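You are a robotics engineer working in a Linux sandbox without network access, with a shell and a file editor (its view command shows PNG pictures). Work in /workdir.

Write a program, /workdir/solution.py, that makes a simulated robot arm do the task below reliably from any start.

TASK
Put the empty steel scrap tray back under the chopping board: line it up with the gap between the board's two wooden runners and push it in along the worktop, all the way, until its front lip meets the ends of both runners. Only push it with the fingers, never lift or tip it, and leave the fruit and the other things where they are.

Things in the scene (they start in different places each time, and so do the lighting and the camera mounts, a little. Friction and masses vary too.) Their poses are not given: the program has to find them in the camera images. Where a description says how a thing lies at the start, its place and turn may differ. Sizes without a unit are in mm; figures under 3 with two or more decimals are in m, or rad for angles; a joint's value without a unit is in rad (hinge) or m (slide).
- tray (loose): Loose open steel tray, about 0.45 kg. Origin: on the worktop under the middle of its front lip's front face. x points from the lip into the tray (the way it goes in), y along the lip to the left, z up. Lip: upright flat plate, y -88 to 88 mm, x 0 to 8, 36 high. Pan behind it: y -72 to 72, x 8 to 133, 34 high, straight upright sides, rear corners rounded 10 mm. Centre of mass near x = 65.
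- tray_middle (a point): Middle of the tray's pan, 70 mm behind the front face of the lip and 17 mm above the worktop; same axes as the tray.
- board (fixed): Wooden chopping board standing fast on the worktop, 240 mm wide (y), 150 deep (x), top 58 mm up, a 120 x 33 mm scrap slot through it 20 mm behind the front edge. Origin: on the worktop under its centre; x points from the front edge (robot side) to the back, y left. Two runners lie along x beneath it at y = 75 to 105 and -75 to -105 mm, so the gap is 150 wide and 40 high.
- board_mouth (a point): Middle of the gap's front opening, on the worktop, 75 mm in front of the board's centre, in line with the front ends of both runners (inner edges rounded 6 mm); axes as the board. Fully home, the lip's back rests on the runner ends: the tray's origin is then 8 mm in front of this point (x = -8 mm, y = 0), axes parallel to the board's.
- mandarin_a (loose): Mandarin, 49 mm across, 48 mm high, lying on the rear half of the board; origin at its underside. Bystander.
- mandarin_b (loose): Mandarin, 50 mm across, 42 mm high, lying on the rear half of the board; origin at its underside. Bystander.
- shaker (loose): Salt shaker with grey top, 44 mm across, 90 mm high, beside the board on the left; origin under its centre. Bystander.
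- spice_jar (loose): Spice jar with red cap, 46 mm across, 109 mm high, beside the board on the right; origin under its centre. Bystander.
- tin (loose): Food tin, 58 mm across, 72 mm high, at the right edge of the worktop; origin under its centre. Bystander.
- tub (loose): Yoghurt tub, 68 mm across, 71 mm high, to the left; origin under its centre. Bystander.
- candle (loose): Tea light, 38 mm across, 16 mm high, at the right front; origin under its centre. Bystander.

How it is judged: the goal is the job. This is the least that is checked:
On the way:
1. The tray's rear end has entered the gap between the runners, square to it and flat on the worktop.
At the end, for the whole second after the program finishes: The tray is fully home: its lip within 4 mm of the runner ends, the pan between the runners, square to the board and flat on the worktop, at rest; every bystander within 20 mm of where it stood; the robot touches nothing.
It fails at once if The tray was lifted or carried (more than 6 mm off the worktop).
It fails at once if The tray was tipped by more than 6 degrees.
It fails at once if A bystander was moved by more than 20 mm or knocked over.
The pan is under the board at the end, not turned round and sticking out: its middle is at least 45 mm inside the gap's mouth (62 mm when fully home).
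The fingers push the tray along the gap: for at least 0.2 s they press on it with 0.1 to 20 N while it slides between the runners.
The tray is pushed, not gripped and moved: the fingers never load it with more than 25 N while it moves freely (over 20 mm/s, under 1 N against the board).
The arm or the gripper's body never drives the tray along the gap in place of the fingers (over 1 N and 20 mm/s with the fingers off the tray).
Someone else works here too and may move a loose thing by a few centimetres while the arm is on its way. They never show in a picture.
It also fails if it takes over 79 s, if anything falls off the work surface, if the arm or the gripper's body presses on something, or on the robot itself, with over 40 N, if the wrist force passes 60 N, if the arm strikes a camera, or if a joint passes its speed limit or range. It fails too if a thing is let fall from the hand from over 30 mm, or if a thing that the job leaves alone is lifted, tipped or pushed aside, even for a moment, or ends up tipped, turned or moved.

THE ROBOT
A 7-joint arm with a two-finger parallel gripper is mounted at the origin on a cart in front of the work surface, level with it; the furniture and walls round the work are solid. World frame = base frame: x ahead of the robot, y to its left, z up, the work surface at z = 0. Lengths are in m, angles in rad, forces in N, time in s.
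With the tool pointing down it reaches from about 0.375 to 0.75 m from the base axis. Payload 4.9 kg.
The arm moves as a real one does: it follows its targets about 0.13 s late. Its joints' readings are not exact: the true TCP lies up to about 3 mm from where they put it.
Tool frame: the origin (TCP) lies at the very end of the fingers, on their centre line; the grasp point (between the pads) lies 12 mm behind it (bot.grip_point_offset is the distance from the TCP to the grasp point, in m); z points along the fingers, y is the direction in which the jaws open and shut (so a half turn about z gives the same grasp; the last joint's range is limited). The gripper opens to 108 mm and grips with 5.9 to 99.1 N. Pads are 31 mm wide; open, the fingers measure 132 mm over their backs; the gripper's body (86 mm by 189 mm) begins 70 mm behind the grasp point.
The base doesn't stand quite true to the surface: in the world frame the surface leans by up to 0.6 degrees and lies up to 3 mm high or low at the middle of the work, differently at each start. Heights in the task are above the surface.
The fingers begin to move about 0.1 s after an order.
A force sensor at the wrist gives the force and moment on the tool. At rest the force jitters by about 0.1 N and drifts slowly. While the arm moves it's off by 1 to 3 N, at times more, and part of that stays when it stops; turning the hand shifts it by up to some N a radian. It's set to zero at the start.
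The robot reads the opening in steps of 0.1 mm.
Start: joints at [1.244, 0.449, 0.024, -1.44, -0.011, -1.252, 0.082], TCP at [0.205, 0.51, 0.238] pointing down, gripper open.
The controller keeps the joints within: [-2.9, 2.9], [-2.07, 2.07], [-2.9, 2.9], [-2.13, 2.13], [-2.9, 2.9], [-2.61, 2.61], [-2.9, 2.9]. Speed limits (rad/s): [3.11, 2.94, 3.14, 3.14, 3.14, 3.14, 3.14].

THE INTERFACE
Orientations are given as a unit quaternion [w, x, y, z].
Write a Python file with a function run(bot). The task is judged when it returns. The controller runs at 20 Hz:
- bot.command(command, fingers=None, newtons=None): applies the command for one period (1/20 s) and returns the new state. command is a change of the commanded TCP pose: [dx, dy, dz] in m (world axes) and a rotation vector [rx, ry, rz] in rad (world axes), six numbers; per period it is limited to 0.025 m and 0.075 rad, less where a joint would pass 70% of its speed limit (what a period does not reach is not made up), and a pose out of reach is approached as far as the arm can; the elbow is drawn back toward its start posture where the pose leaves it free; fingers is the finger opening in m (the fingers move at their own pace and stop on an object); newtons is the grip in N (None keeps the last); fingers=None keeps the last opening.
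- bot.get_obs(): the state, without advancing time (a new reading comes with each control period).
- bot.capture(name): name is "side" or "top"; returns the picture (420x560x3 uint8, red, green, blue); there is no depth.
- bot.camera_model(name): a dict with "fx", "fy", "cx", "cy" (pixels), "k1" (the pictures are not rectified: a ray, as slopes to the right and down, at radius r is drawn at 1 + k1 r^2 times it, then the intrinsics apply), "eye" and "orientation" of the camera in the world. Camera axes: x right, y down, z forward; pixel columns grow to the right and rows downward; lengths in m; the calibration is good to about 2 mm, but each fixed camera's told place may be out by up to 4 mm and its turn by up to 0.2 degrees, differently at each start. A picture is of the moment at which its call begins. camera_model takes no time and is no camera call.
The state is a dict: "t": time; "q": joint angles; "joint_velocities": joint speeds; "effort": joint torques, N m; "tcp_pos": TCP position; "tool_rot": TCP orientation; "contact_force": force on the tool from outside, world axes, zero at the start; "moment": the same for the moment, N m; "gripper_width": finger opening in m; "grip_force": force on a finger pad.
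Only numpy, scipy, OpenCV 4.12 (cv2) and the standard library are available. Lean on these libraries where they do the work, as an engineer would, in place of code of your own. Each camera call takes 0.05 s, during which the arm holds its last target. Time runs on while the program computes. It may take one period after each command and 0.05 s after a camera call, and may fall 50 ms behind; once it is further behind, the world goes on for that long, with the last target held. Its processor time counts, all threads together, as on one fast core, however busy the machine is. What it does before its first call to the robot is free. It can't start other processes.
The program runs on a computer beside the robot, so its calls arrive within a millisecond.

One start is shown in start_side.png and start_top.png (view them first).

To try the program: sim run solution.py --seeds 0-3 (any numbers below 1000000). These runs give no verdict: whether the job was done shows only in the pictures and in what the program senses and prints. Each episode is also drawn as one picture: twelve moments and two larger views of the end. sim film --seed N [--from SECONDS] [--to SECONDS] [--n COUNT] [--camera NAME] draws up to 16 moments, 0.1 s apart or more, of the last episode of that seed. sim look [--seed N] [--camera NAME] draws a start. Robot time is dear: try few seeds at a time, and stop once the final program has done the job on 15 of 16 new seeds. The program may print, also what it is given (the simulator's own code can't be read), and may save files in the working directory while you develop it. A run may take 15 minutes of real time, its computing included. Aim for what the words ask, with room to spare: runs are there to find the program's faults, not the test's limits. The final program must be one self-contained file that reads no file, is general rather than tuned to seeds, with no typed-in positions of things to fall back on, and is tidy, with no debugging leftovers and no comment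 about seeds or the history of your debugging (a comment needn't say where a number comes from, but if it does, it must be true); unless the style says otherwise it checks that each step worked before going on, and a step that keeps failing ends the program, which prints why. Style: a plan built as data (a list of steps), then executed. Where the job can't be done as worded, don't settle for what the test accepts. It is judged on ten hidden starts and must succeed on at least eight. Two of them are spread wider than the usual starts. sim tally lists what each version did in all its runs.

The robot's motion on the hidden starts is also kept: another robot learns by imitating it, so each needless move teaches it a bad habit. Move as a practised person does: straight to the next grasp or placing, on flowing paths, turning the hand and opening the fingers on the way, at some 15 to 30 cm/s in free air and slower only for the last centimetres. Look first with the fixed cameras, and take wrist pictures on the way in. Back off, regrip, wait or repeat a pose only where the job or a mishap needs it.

View /workdir/start_side.png

View /workdir/start_top.png

```bash
cd /workdir; ls -la; sim --help; sim run --help; sim look --help; sim film --help; nproc; python3 -V
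```

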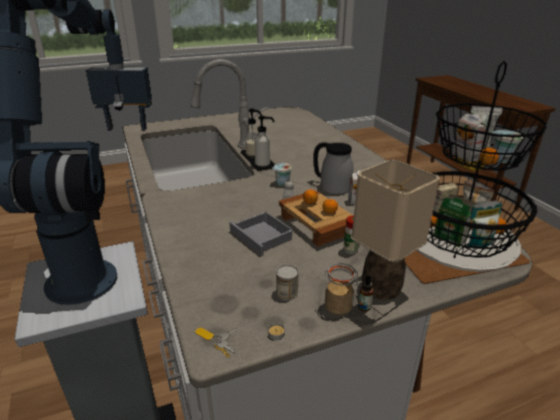

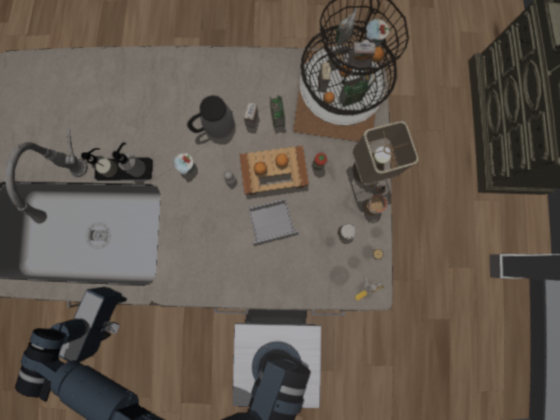

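```text
total 568
drwxr-xr-x  3 agent agent   4096 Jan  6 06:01 .
drwxr-xr-x 23 root  root    4096 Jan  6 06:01 ..
drwxr-xr-x  2 agent agent   4096 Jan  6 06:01 pics
-rw-r--r--  1 agent agent 318895 Jan  1  1970 start_side.png
-rw-r--r--  1 agent agent 249851 Jan  1  1970 start_top.png
usage: sim [-h] {run,look,film,tally} ...

positional arguments:
  {run,look,film,tally}

options:
  -h, --help            show this help message and exit
usage: sim run [-h] [--seeds SEEDS] [--film] program

positional arguments:
  program

options:
  -h, --help     show this help message and exit
  --seeds SEEDS
  --film
usage: sim look [-h] [--seed SEED] [--camera CAMERA]

options:
  -h, --help       show this help message and exit
  --seed SEED
  --camera CAMERA
usage: sim film [-h] [--seed SEED] [--from START] [--to STOP] [--n N]
                [--camera CAMERA]

options:
  -h, --help       show this help message and exit
  --seed SEED
  --from START
  --to STOP
  --n N
  --camera CAMERA
4
Python 3.13.15
```

```bash
cd /workdir; mkdir -p dev data; cat > dev/grab.py <<'E'
import numpy as np, cv2, pickle, time, os
def run(bot):
    o=bot.get_obs()
    d={'obs':o}
    for n in('top','side'):
        d[n]=[bot.capture(n) for _ in range(2)]; d[n+'_m']=bot.camera_model(n)
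    print(o); print(d['top_m']); print(d['side_m']); print(bot.grip_point_offset, [a for a in dir(bot) if a[0]!='_'])
    k=int(abs(d['top_m']['eye'][0])*1e7)%100000
    print(k)
    pickle.dump(d,open('/workdir/data/g%d.pkl'%k,'wb'))
E
sim run dev/grab.py --seeds 0-7; ls data pics
```

```text
seed 0: ran (1.5 s)
  peaks (forces smoothed over 0.04 s; joint_speed as a share of its limit): {'wrist_N': 0.02, 'joint_speed': 0.0}
  printed:
    {'t': 0.0, 'q': array([ 1.24417717,  0.4493061 ,  0.02439404, -1.44056089, -0.01105301,
           -1.25238893,  0.08164457]), 'joint_velocities': array([-1.28378985e-03, -7.77657074e-04, -1.16745820e-03,  8.14064547e-05,
            8.59634128e-04,  1.85128284e-03,  1.89849783e-04]), 'effort': array([-5.38098816e-02, -4.41183439e+01, -2.09505930e+00,  1.47679676e+01,
           -8.59760257e-01, -1.77820998e-02,  8.88990416e-03]), 'tcp_pos': array([0.20531521, 0.51001298, 0.2383222 ]), 'tool_rot': array([ 1.26623207e-04,  8.28716337e-01,  5.59668795e-01, -2.37052935e-04]), 'contact_force': array([0., 0., 0.]), 'moment': array([-0.00201315, -0.00130218, -0.0030281 ]), 'grip_force': 0.0, 'gripper_width': 0.1075}
    {'fx': 370.2576756890017, 'fy': 370.2576756890017, 'cx': 276.9639737824784, 'cy': 206.8402741738401, 'k1': -0.09821679040175524, 'eye': array([0.42408351, 0.03844394, 1.37245386]), 'orientation': array([-0.04450938,  0.70714549, -0.70442098,  0.04189573])}
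    {'fx': 428.6006547661516, 'fy': 428.6006547661516, 'cx': 282.6075540595571, 'cy': 213.87964087935728, 'k1': -0.034839537290165055, 'eye': array([ 0.14003717, -1.04272935,  0.70966596]), 'orientation': array([-0.49760311,  0.84471974, -0.17516055,  0.09032432])}
    0.0115 ['Unreachable', 'camera_model', 'capture', 'command', 'get_obs', 'grip_point_offset']
    40835
seed 1: ran (1.5 s)
  peaks (forces smoothed over 0.04 s; joint_speed as a share of its limit): {'wrist_N': 0.02, 'joint_speed': 0.0}
  printed:
    {'t': 0.0, 'q': array([ 1.2442115 ,  0.44993943,  0.02435579, -1.44026289, -0.0110431 ,
           -1.25231665,  0.08158782]), 'joint_velocities': array([-1.28710369e-03,  8.77173954e-05,  1.26754581e-03,  1.72056261e-03,
            8.43688766e-04,  6.67484846e-04,  3.55585790e-04]), 'effort': array([-3.46961147e-01, -3.96711747e+01, -2.15728594e+00,  1.65233884e+01,
           -8.72863392e-01,  1.46673163e-02,  8.64173716e-03]), 'tcp_pos': array([0.2053513 , 0.51013502, 0.23807915]), 'tool_rot': array([ 2.05878012e-04,  8.28702213e-01,  5.59689631e-01, -3.42239215e-04]), 'contact_force': array([0., 0., 0.]), 'moment': array([ 0.00298816, -0.00683678,  0.00202273]), 'grip_force': 0.0, 'gripper_width': 0.1075}
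    {'fx': 370.2576756890017, 'fy': 370.2576756890017, 'cx': 276.9639737824784, 'cy': 206.8402741738401, 'k1': -0.09821679040175524, 'eye': array([0.43741735, 0.03538598, 1.36782832]), 'orientation': array([ 0.02891041, -0.69967066,  0.71305552, -0.03430727])}
    {'fx': 428.6006547661516, 'fy': 428.6006547661516, 'cx': 282.6075540595571, 'cy': 213.87964087935728, 'k1': -0.034839537290165055, 'eye': array([ 0.16355429, -1.03315894,  0.73970535]), 'orientation': array([-0.48009687,  0.85653306, -0.16910436,  0.08521635])}
    0.0115 ['Unreachable', 'camera_model', 'capture', 'command', 'get_obs', 'grip_point_offset']
    74173
seed 2: ran (1.5 s)
  peaks (forces smoothed over 0.04 s; joint_speed as a share of its limit): {'wrist_N': 0.03, 'joint_speed': 0.0}
  printed:
    {'t': 0.0, 'q': array([ 1.24424262,  0.44933325,  0.02437201, -1.44023844, -0.01107612,
           -1.25228955,  0.08160699]), 'joint_velocities': array([ 7.37976293e-04,  3.81950260e-04,  7.78132335e-04,  7.43493856e-06,
            8.42699892e-04, -8.42675628e-04,  2.46540338e-05]), 'effort': array([ 2.19007898e-02, -4.42040452e+01, -2.08937937e+00,  1.64310651e+01,
           -8.52335692e-01, -2.15664132e-02, -1.51117051e-03]), 'tcp_pos': array([0.20535577, 0.51019439, 0.23842123]), 'tool_rot': array([ 1.57515521e-05,  8.28692015e-01,  5.59704867e-01, -7.31776084e-05]), 'contact_force': array([0., 0., 0.]), 'moment': array([ 0.00075256,  0.00392615, -0.00213833]), 'grip_force': 0.0, 'gripper_width': 0.1075}
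    {'fx': 370.2576756890017, 'fy': 370.2576756890017, 'cx': 276.9639737824784, 'cy': 206.8402741738401, 'k1': -0.09821679040175524, 'eye': array([0.40816329, 0.0184044 , 1.39249224]), 'orientation': array([ 0.04610643, -0.69527161,  0.71624154, -0.03833581])}
    {'fx': 428.6006547661516, 'fy': 428.6006547661516, 'cx': 282.6075540595571, 'cy': 213.87964087935728, 'k1': -0.034839537290165055, 'eye': array([ 0.16068921, -1.04488551,  0.72179938]), 'orientation': array([-0.50096155,  0.84444543, -0.1674589 ,  0.08892107])}
    0.0115 ['Unreachable', 'camera_model', 'capture', 'command', 'get_obs', 'grip_point_offset']
    81632
seed 3: ran (1.5 s)
  peaks (forces smoothed over 0.04 s; joint_speed as a share of its limit): {'wrist_N': 0.03, 'joint_speed': 0.0}
  printed:
    {'t': 0.0, 'q': array([ 1.24420822,  0.44932831,  0.02433872, -1.44056641, -0.01100782,
           -1.25232797,  0.08161606]), 'joint_velocities': array([ 1.73541988e-04,  4.59810159e-04, -2.33449317e-04, -1.69803390e-03,
            3.01891493e-05,  3.20184794e-04, -1.91808453e-04]), 'effort': array([ 3.79961968e-01, -4.41408875e+01, -1.92047575e+00,  1.47530991e+01,
           -8.24020727e-01, -1.19788430e-02,  1.08237927e-02]), 'tcp_pos': array([0.20531519, 0.5100256 , 0.23830867]), 'tool_rot': array([ 1.08816877e-04,  8.28717566e-01,  5.59666982e-01, -2.30418212e-04]), 'contact_force': array([0., 0., 0.]), 'moment': array([-0.00198875, -0.00276473, -0.00422775]), 'grip_force': 0.0, 'gripper_width': 0.1075}
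    {'fx': 370.2576756890017, 'fy': 370.2576756890017, 'cx': 276.9639737824784, 'cy': 206.8402741738401, 'k1': -0.09821679040175524, 'eye': array([0.4123305 , 0.02352579, 1.38483859]), 'orientation': array([ 0.04325938, -0.70135193,  0.71048093, -0.03809129])}
    {'fx': 428.6006547661516, 'fy': 428.6006547661516, 'cx': 282.6075540595571, 'cy': 213.87964087935728, 'k1': -0.034839537290165055, 'eye': array([ 0.13241147, -1.04527516,  0.71709756]), 'orientation': array([-0.49068416,  0.85122842, -0.15201694,  0.10737827])}
    0.0115 ['Unreachable', 'camera_model', 'capture', 'command', 'get_obs', 'grip_point_offset']
    23304
seed 4: ran (1.5 s)
  peaks (forces smoothed over 0.04 s; joint_speed as a share of its limit): {'wrist_N': 0.03, 'joint_speed': 0.0}
  printed:
    {'t': 0.0, 'q': array([ 1.24421632,  0.44933361,  0.02436518, -1.44021888, -0.01103813,
           -1.25233423,  0.08155381]), 'joint_velocities': array([-0.00022945, -0.0005129 , -0.0006876 ,  0.00035384,  0.00062479,
            0.00066311, -0.00015195]), 'effort': array([-2.42130098e-01, -4.37465865e+01, -2.12017391e+00,  1.65224472e+01,
           -8.74750005e-01,  2.77661843e-02, -3.88288032e-03]), 'tcp_pos': array([0.20535806, 0.51018398, 0.23842633]), 'tool_rot': array([ 1.08442612e-05,  8.28689601e-01,  5.59708439e-01, -9.34870889e-05]), 'contact_force': array([0., 0., 0.]), 'moment': array([ 0.00785269, -0.00564013,  0.00843289]), 'grip_force': 0.0, 'gripper_width': 0.1075}
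    {'fx': 370.2576756890017, 'fy': 370.2576756890017, 'cx': 276.9639737824784, 'cy': 206.8402741738401, 'k1': -0.09821679040175524, 'eye': array([0.4358991 , 0.03554395, 1.36806382]), 'orientation': array([ 0.03875994, -0.69482754,  0.71671548, -0.04506972])}
    {'fx': 428.6006547661516, 'fy': 428.6006547661516, 'cx': 282.6075540595571, 'cy': 213.87964087935728, 'k1': -0.034839537290165055, 'eye': array([ 0.15090615, -1.03029745,  0.74368456]), 'orientation': array([-0.48660538,  0.85244615, -0.16218061,  0.10123346])}
    0.0115 ['Unreachable', 'camera_model', 'capture', 'command', 'get_obs', 'grip_point_offset']
    58991
seed 5: ran (1.5 s)
  peaks (forces smoothed over 0.04 s; joint_speed as a share of its limit): {'wrist_N': 0.02, 'joint_speed': 0.0}
  printed:
    {'t': 0.0, 'q': array([ 1.24421892,  0.44991787,  0.02435716, -1.44028446, -0.01103297,
           -1.25236516,  0.08154518]), 'joint_velocities': array([-7.35964703e-04, -1.23996303e-03,  6.33914390e-04,  2.89792160e-05,
            6.60808985e-04, -2.10280256e-03, -3.78832577e-04]), 'effort': array([-5.68346357e-02, -4.01775330e+01, -2.12508045e+00,  1.64043346e+01,
           -8.65575079e-01, -2.94259704e-02,  1.27296188e-02]), 'tcp_pos': array([0.20533577, 0.51011288, 0.23808298]), 'tool_rot': array([ 2.17237232e-04,  8.28688672e-01,  5.59709661e-01, -3.64214034e-04]), 'contact_force': array([0., 0., 0.]), 'moment': array([-0.00066364,  0.00177636,  0.00284752]), 'grip_force': 0.0, 'gripper_width': 0.1075}
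    {'fx': 370.2576756890017, 'fy': 370.2576756890017, 'cx': 276.9639737824784, 'cy': 206.8402741738401, 'k1': -0.09821679040175524, 'eye': array([0.40192683, 0.02170922, 1.39283265]), 'orientation': array([ 0.0478133 , -0.69892733,  0.71225425, -0.0436848 ])}
    {'fx': 428.6006547661516, 'fy': 428.6006547661516, 'cx': 282.6075540595571, 'cy': 213.87964087935728, 'k1': -0.034839537290165055, 'eye': array([ 0.16962852, -1.0497085 ,  0.71055645]), 'orientation': array([-0.50015394,  0.84718892, -0.15959578,  0.08152394])}
    0.0115 ['Unreachable', 'camera_model', 'capture', 'command', 'get_obs', 'grip_point_offset']
    19268
seed 6: ran (1.5 s)
  peaks (forces smoothed over 0.04 s; joint_speed as a share of its limit): {'wrist_N': 0.02, 'joint_speed': 0.0}
  printed:
    {'t': 0.0, 'q': array([ 1.24417958,  0.4492984 ,  0.02435762, -1.4402542 , -0.01108415,
           -1.25229752,  0.08159482]), 'joint_velocities': array([ 4.49457580e-05, -8.73829664e-04, -5.83221849e-04,  6.55825076e-04,
            5.77967891e-04, -3.52928892e-04, -1.53962079e-04]), 'effort': array([-3.00655861e-01, -4.38577380e+01, -2.16324483e+00,  1.64975546e+01,
           -8.87295672e-01,  9.69784366e-03,  1.88450751e-03]), 'tcp_pos': array([0.20539464, 0.51016906, 0.238436  ]), 'tool_rot': array([ 1.80635159e-05,  8.28709128e-01,  5.59679530e-01, -6.43097735e-05]), 'contact_force': array([0., 0., 0.]), 'moment': array([0.00345474, 0.00125722, 0.00160233]), 'grip_force': 0.0, 'gripper_width': 0.1075}
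    {'fx': 370.2576756890017, 'fy': 370.2576756890017, 'cx': 276.9639737824784, 'cy': 206.8402741738401, 'k1': -0.09821679040175524, 'eye': array([0.42027468, 0.01203207, 1.39666027]), 'orientation': array([-0.04028718,  0.71404635, -0.69801401,  0.03593318])}
    {'fx': 428.6006547661516, 'fy': 428.6006547661516, 'cx': 282.6075540595571, 'cy': 213.87964087935728, 'k1': -0.034839537290165055, 'eye': array([ 0.14884482, -1.04698361,  0.73910088]), 'orientation': array([-0.49116936,  0.85099367, -0.16172019,  0.09170069])}
    0.0115 ['Unreachable', 'camera_model', 'capture', 'command', 'get_obs', 'grip_point_offset']
    2746
seed 7: ran (1.5 s)
  peaks (forces smoothed over 0.04 s; joint_speed as a share of its limit): {'wrist_N': 0.03, 'joint_speed': 0.0}
  printed:
    {'t': 0.0, 'q': array([ 1.24418156,  0.44994987,  0.02434838, -1.44029543, -0.0110393 ,
           -1.25235615,  0.0815933 ]), 'joint_velocities': array([ 1.28075840e-04,  9.72188841e-05,  1.17891046e-03, -6.55920707e-04,
            4.65494362e-04,  7.29822905e-04, -4.61480943e-04]), 'effort': array([ 1.53043528e-01, -4.02208163e+01, -2.06393227e+00,  1.64193935e+01,
           -8.48869421e-01, -4.19090691e-02,  9.55140571e-03]), 'tcp_pos': array([0.20535972, 0.51009885, 0.23806234]), 'tool_rot': array([ 2.31386186e-04,  8.28714215e-01,  5.59671829e-01, -3.74695263e-04]), 'contact_force': array([0., 0., 0.]), 'moment': array([-0.00421711,  0.00282414,  0.00765077]), 'grip_force': 0.0, 'gripper_width': 0.1075}
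    {'fx': 370.2576756890017, 'fy': 370.2576756890017, 'cx': 276.9639737824784, 'cy': 206.8402741738401, 'k1': -0.09821679040175524, 'eye': array([0.42152959, 0.03354812, 1.36376942]), 'orientation': array([ 0.03156657, -0.70046872,  0.71158875, -0.04459345])}
    {'fx': 428.6006547661516, 'fy': 428.6006547661516, 'cx': 282.6075540595571, 'cy': 213.87964087935728, 'k1': -0.034839537290165055, 'eye': array([ 0.13891468, -1.06458968,  0.69642543]), 'orientation': array([-0.50365897,  0.844594  , -0.15038138,  0.10185314])}
    0.0115 ['Unreachable', 'camera_model', 'capture', 'command', 'get_obs', 'grip_point_offset']
    15295
8 run
data:
g15295.pkl
g19268.pkl
g23304.pkl
g2746.pkl
g40835.pkl
g58991.pkl
g74173.pkl
g81632.pkl

pics:
```

```bash
cd /workdir; i=0; for k in 40835 74173 81632 23304 58991 19268 2746 15295; do mv data/g$k.pkl data/s$i.pkl; i=$((i+1)); done
cat > dev/view.py <<'E'
import numpy as np, cv2, pickle
T=[];S=[]
for i in range(8):
    d=pickle.load(open(f'data/s{i}.pkl','rb'))
    T.append(cv2.resize(d['top'][0][120:290,200:360],None,fx=3,fy=3,interpolation=cv2.INTER_CUBIC))
    S.append(cv2.resize(d['side'][0][160:290,200:380],None,fx=2.7,fy=2.7,interpolation=cv2.INTER_CUBIC))
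    print(np.std(d['top'][0].astype(float)-d['top'][1])/1.41)
g=lambda L:np.vstack([np.hstack(L[:4]),np.hstack(L[4:])])[...,::-1]
cv2.imwrite('dev/T.png',g(T));cv2.imwrite('dev/S.png',g(S))
E
python3 dev/view.py
```

View /workdir/dev/T.png

View /workdir/dev/S.png

```text
0.5062797612777684
0.5164191320716898
0.5209278308124063
0.5161339474769191
0.5248866229832381
0.5377540243092265
0.5382330556078742
0.5551254115224822
```

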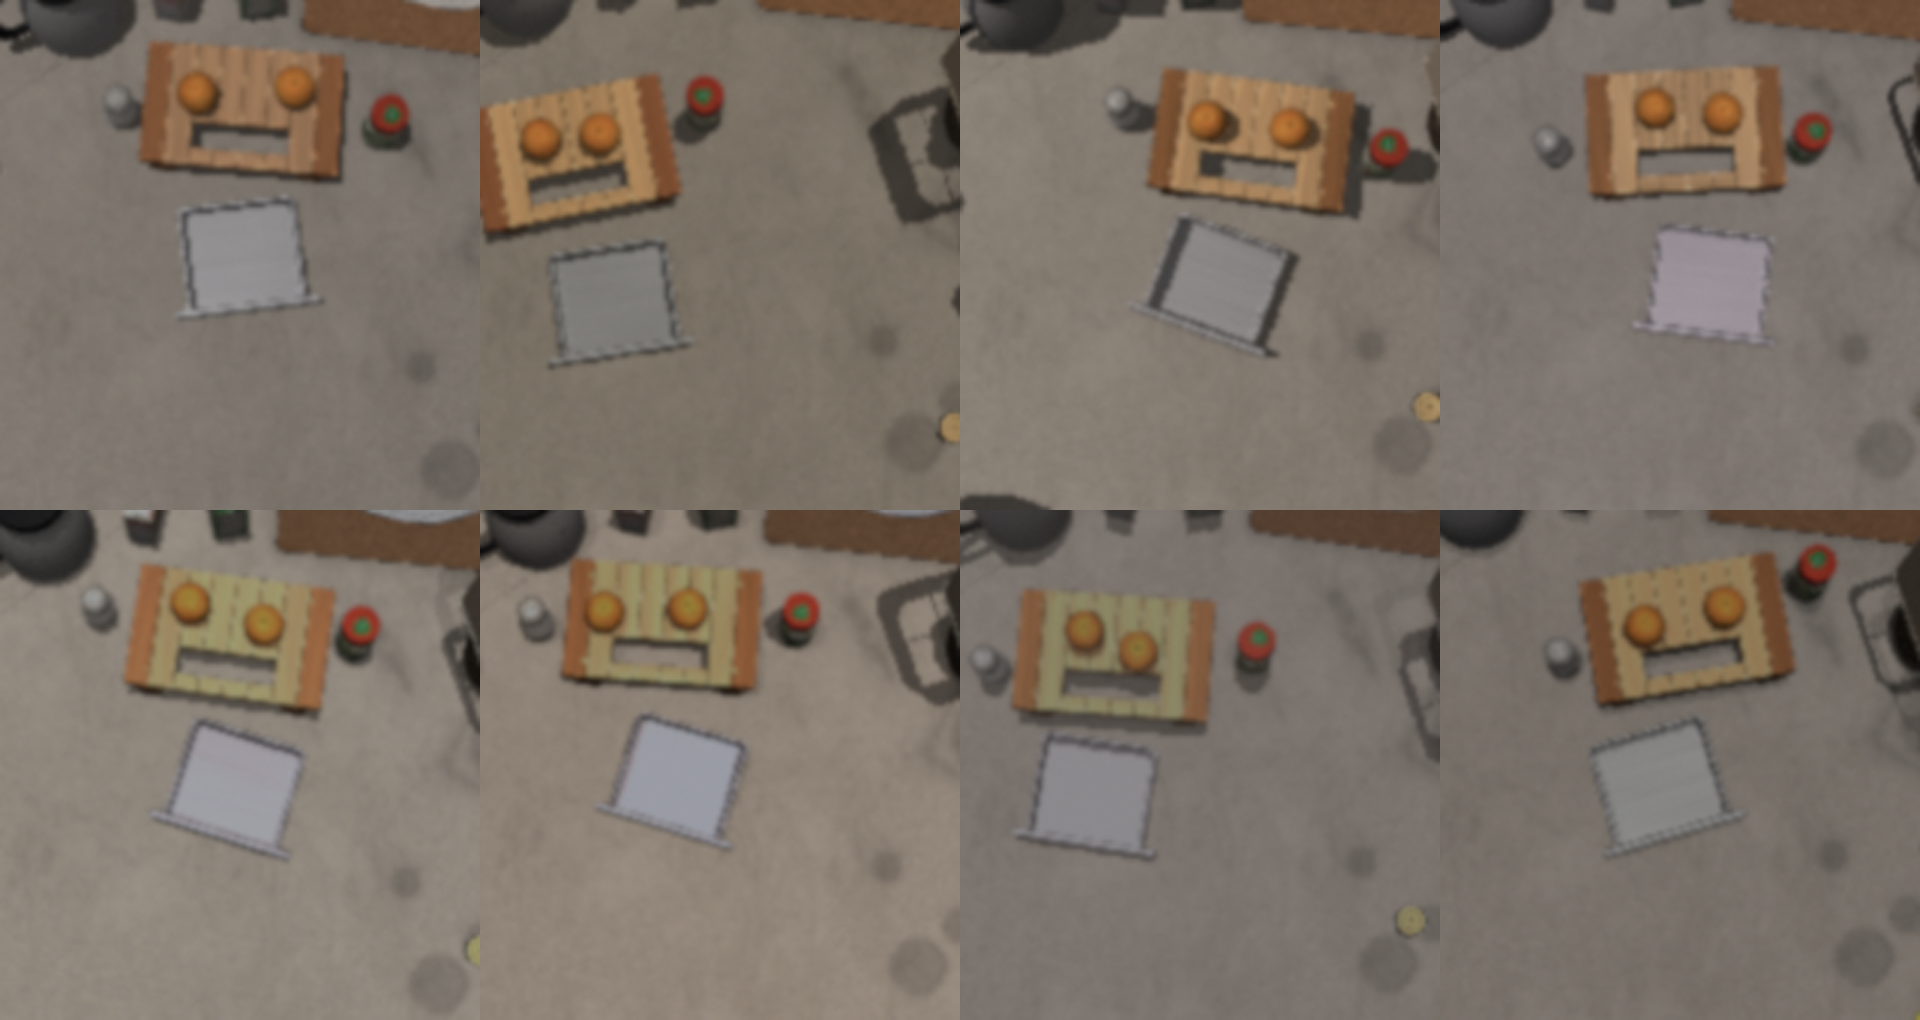

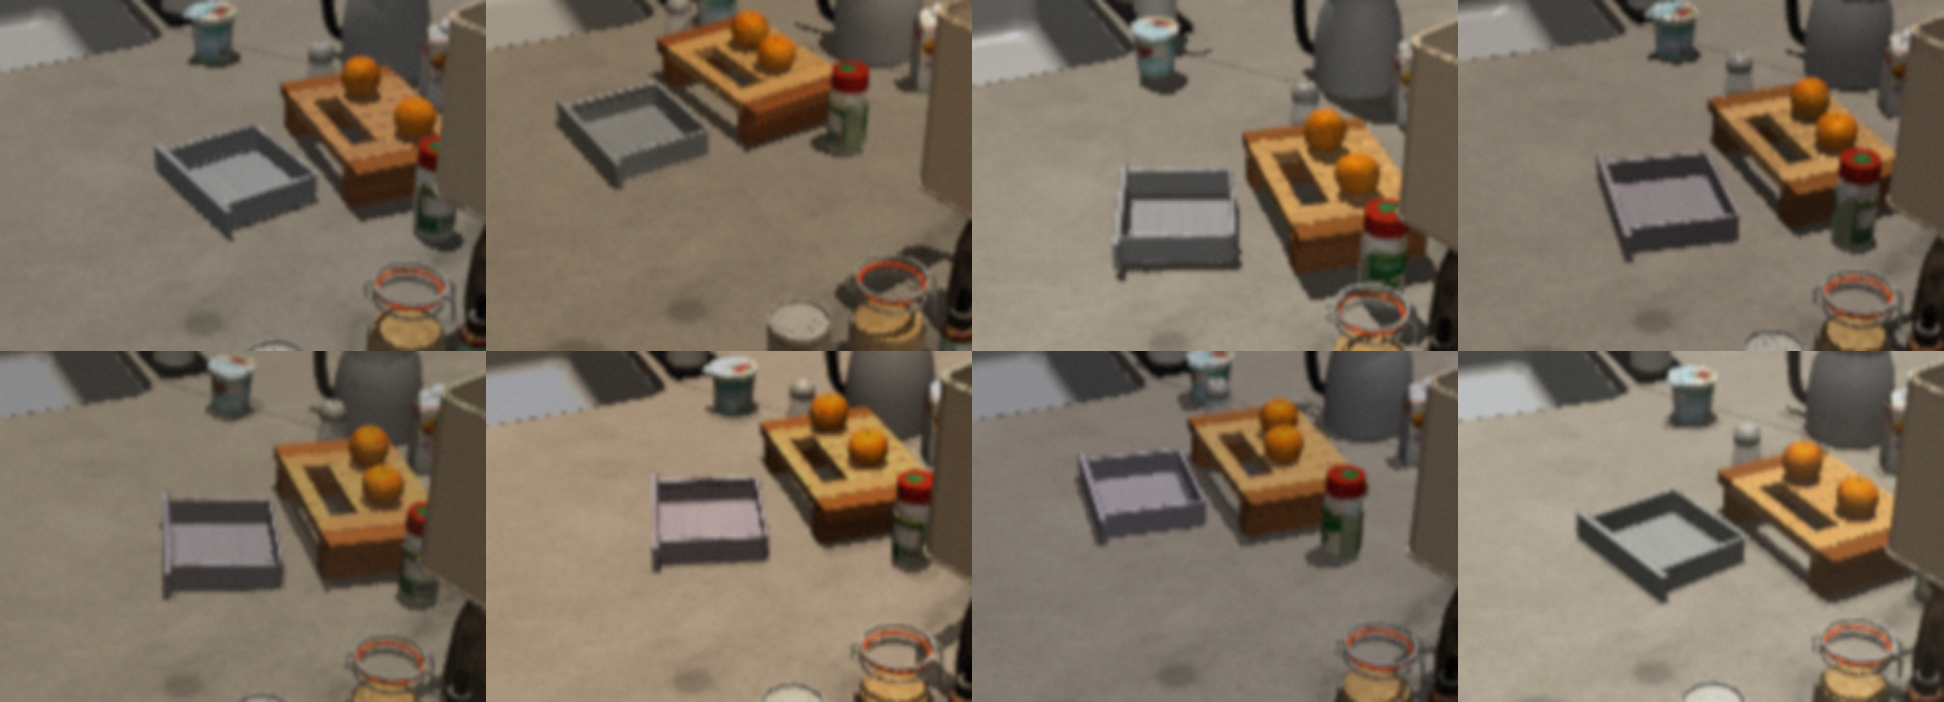

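```bash
cd /workdir; cat > dev/view2.py <<'E'
import numpy as np, cv2, pickle
L=[]
for i,(t,s) in {0:((175,250),(195,250)),1:((190,210),(180,215)),2:((182,250),(205,240))}.items():
    d=pickle.load(open(f'data/s{i}.pkl','rb'))
    a=d['top'][0][t[0]:t[0]+60,t[1]:t[1]+70]; b=d['side'][0][s[0]:s[0]+60,s[1]:s[1]+70]
    L.append(np.vstack([cv2.resize(cv2.convertScaleAbs(x,alpha=1.5),None,fx=9,fy=9,interpolation=cv2.INTER_NEAREST) for x in(a,b)]))
cv2.imwrite('dev/T.png',np.hstack(L)[...,::-1])
d=pickle.load(open(f'data/s0.pkl','rb'))
cv2.imwrite('dev/S.png',cv2.resize(cv2.convertScaleAbs(d['side'][0][0:170,50:220],alpha=2.2),None,fx=6,fy=6,interpolation=cv2.INTER_CUBIC)[...,::-1])
E
python3 dev/view2.py; python3 -c "import mujoco" ; python3 -c "import matplotlib"
```

View /workdir/dev/T.png

View /workdir/dev/S.png

```text
Traceback (most recent call last):
  File "<string>", line 1, in <module>
    import matplotlib
ModuleNotFoundError: No module named 'matplotlib'
```

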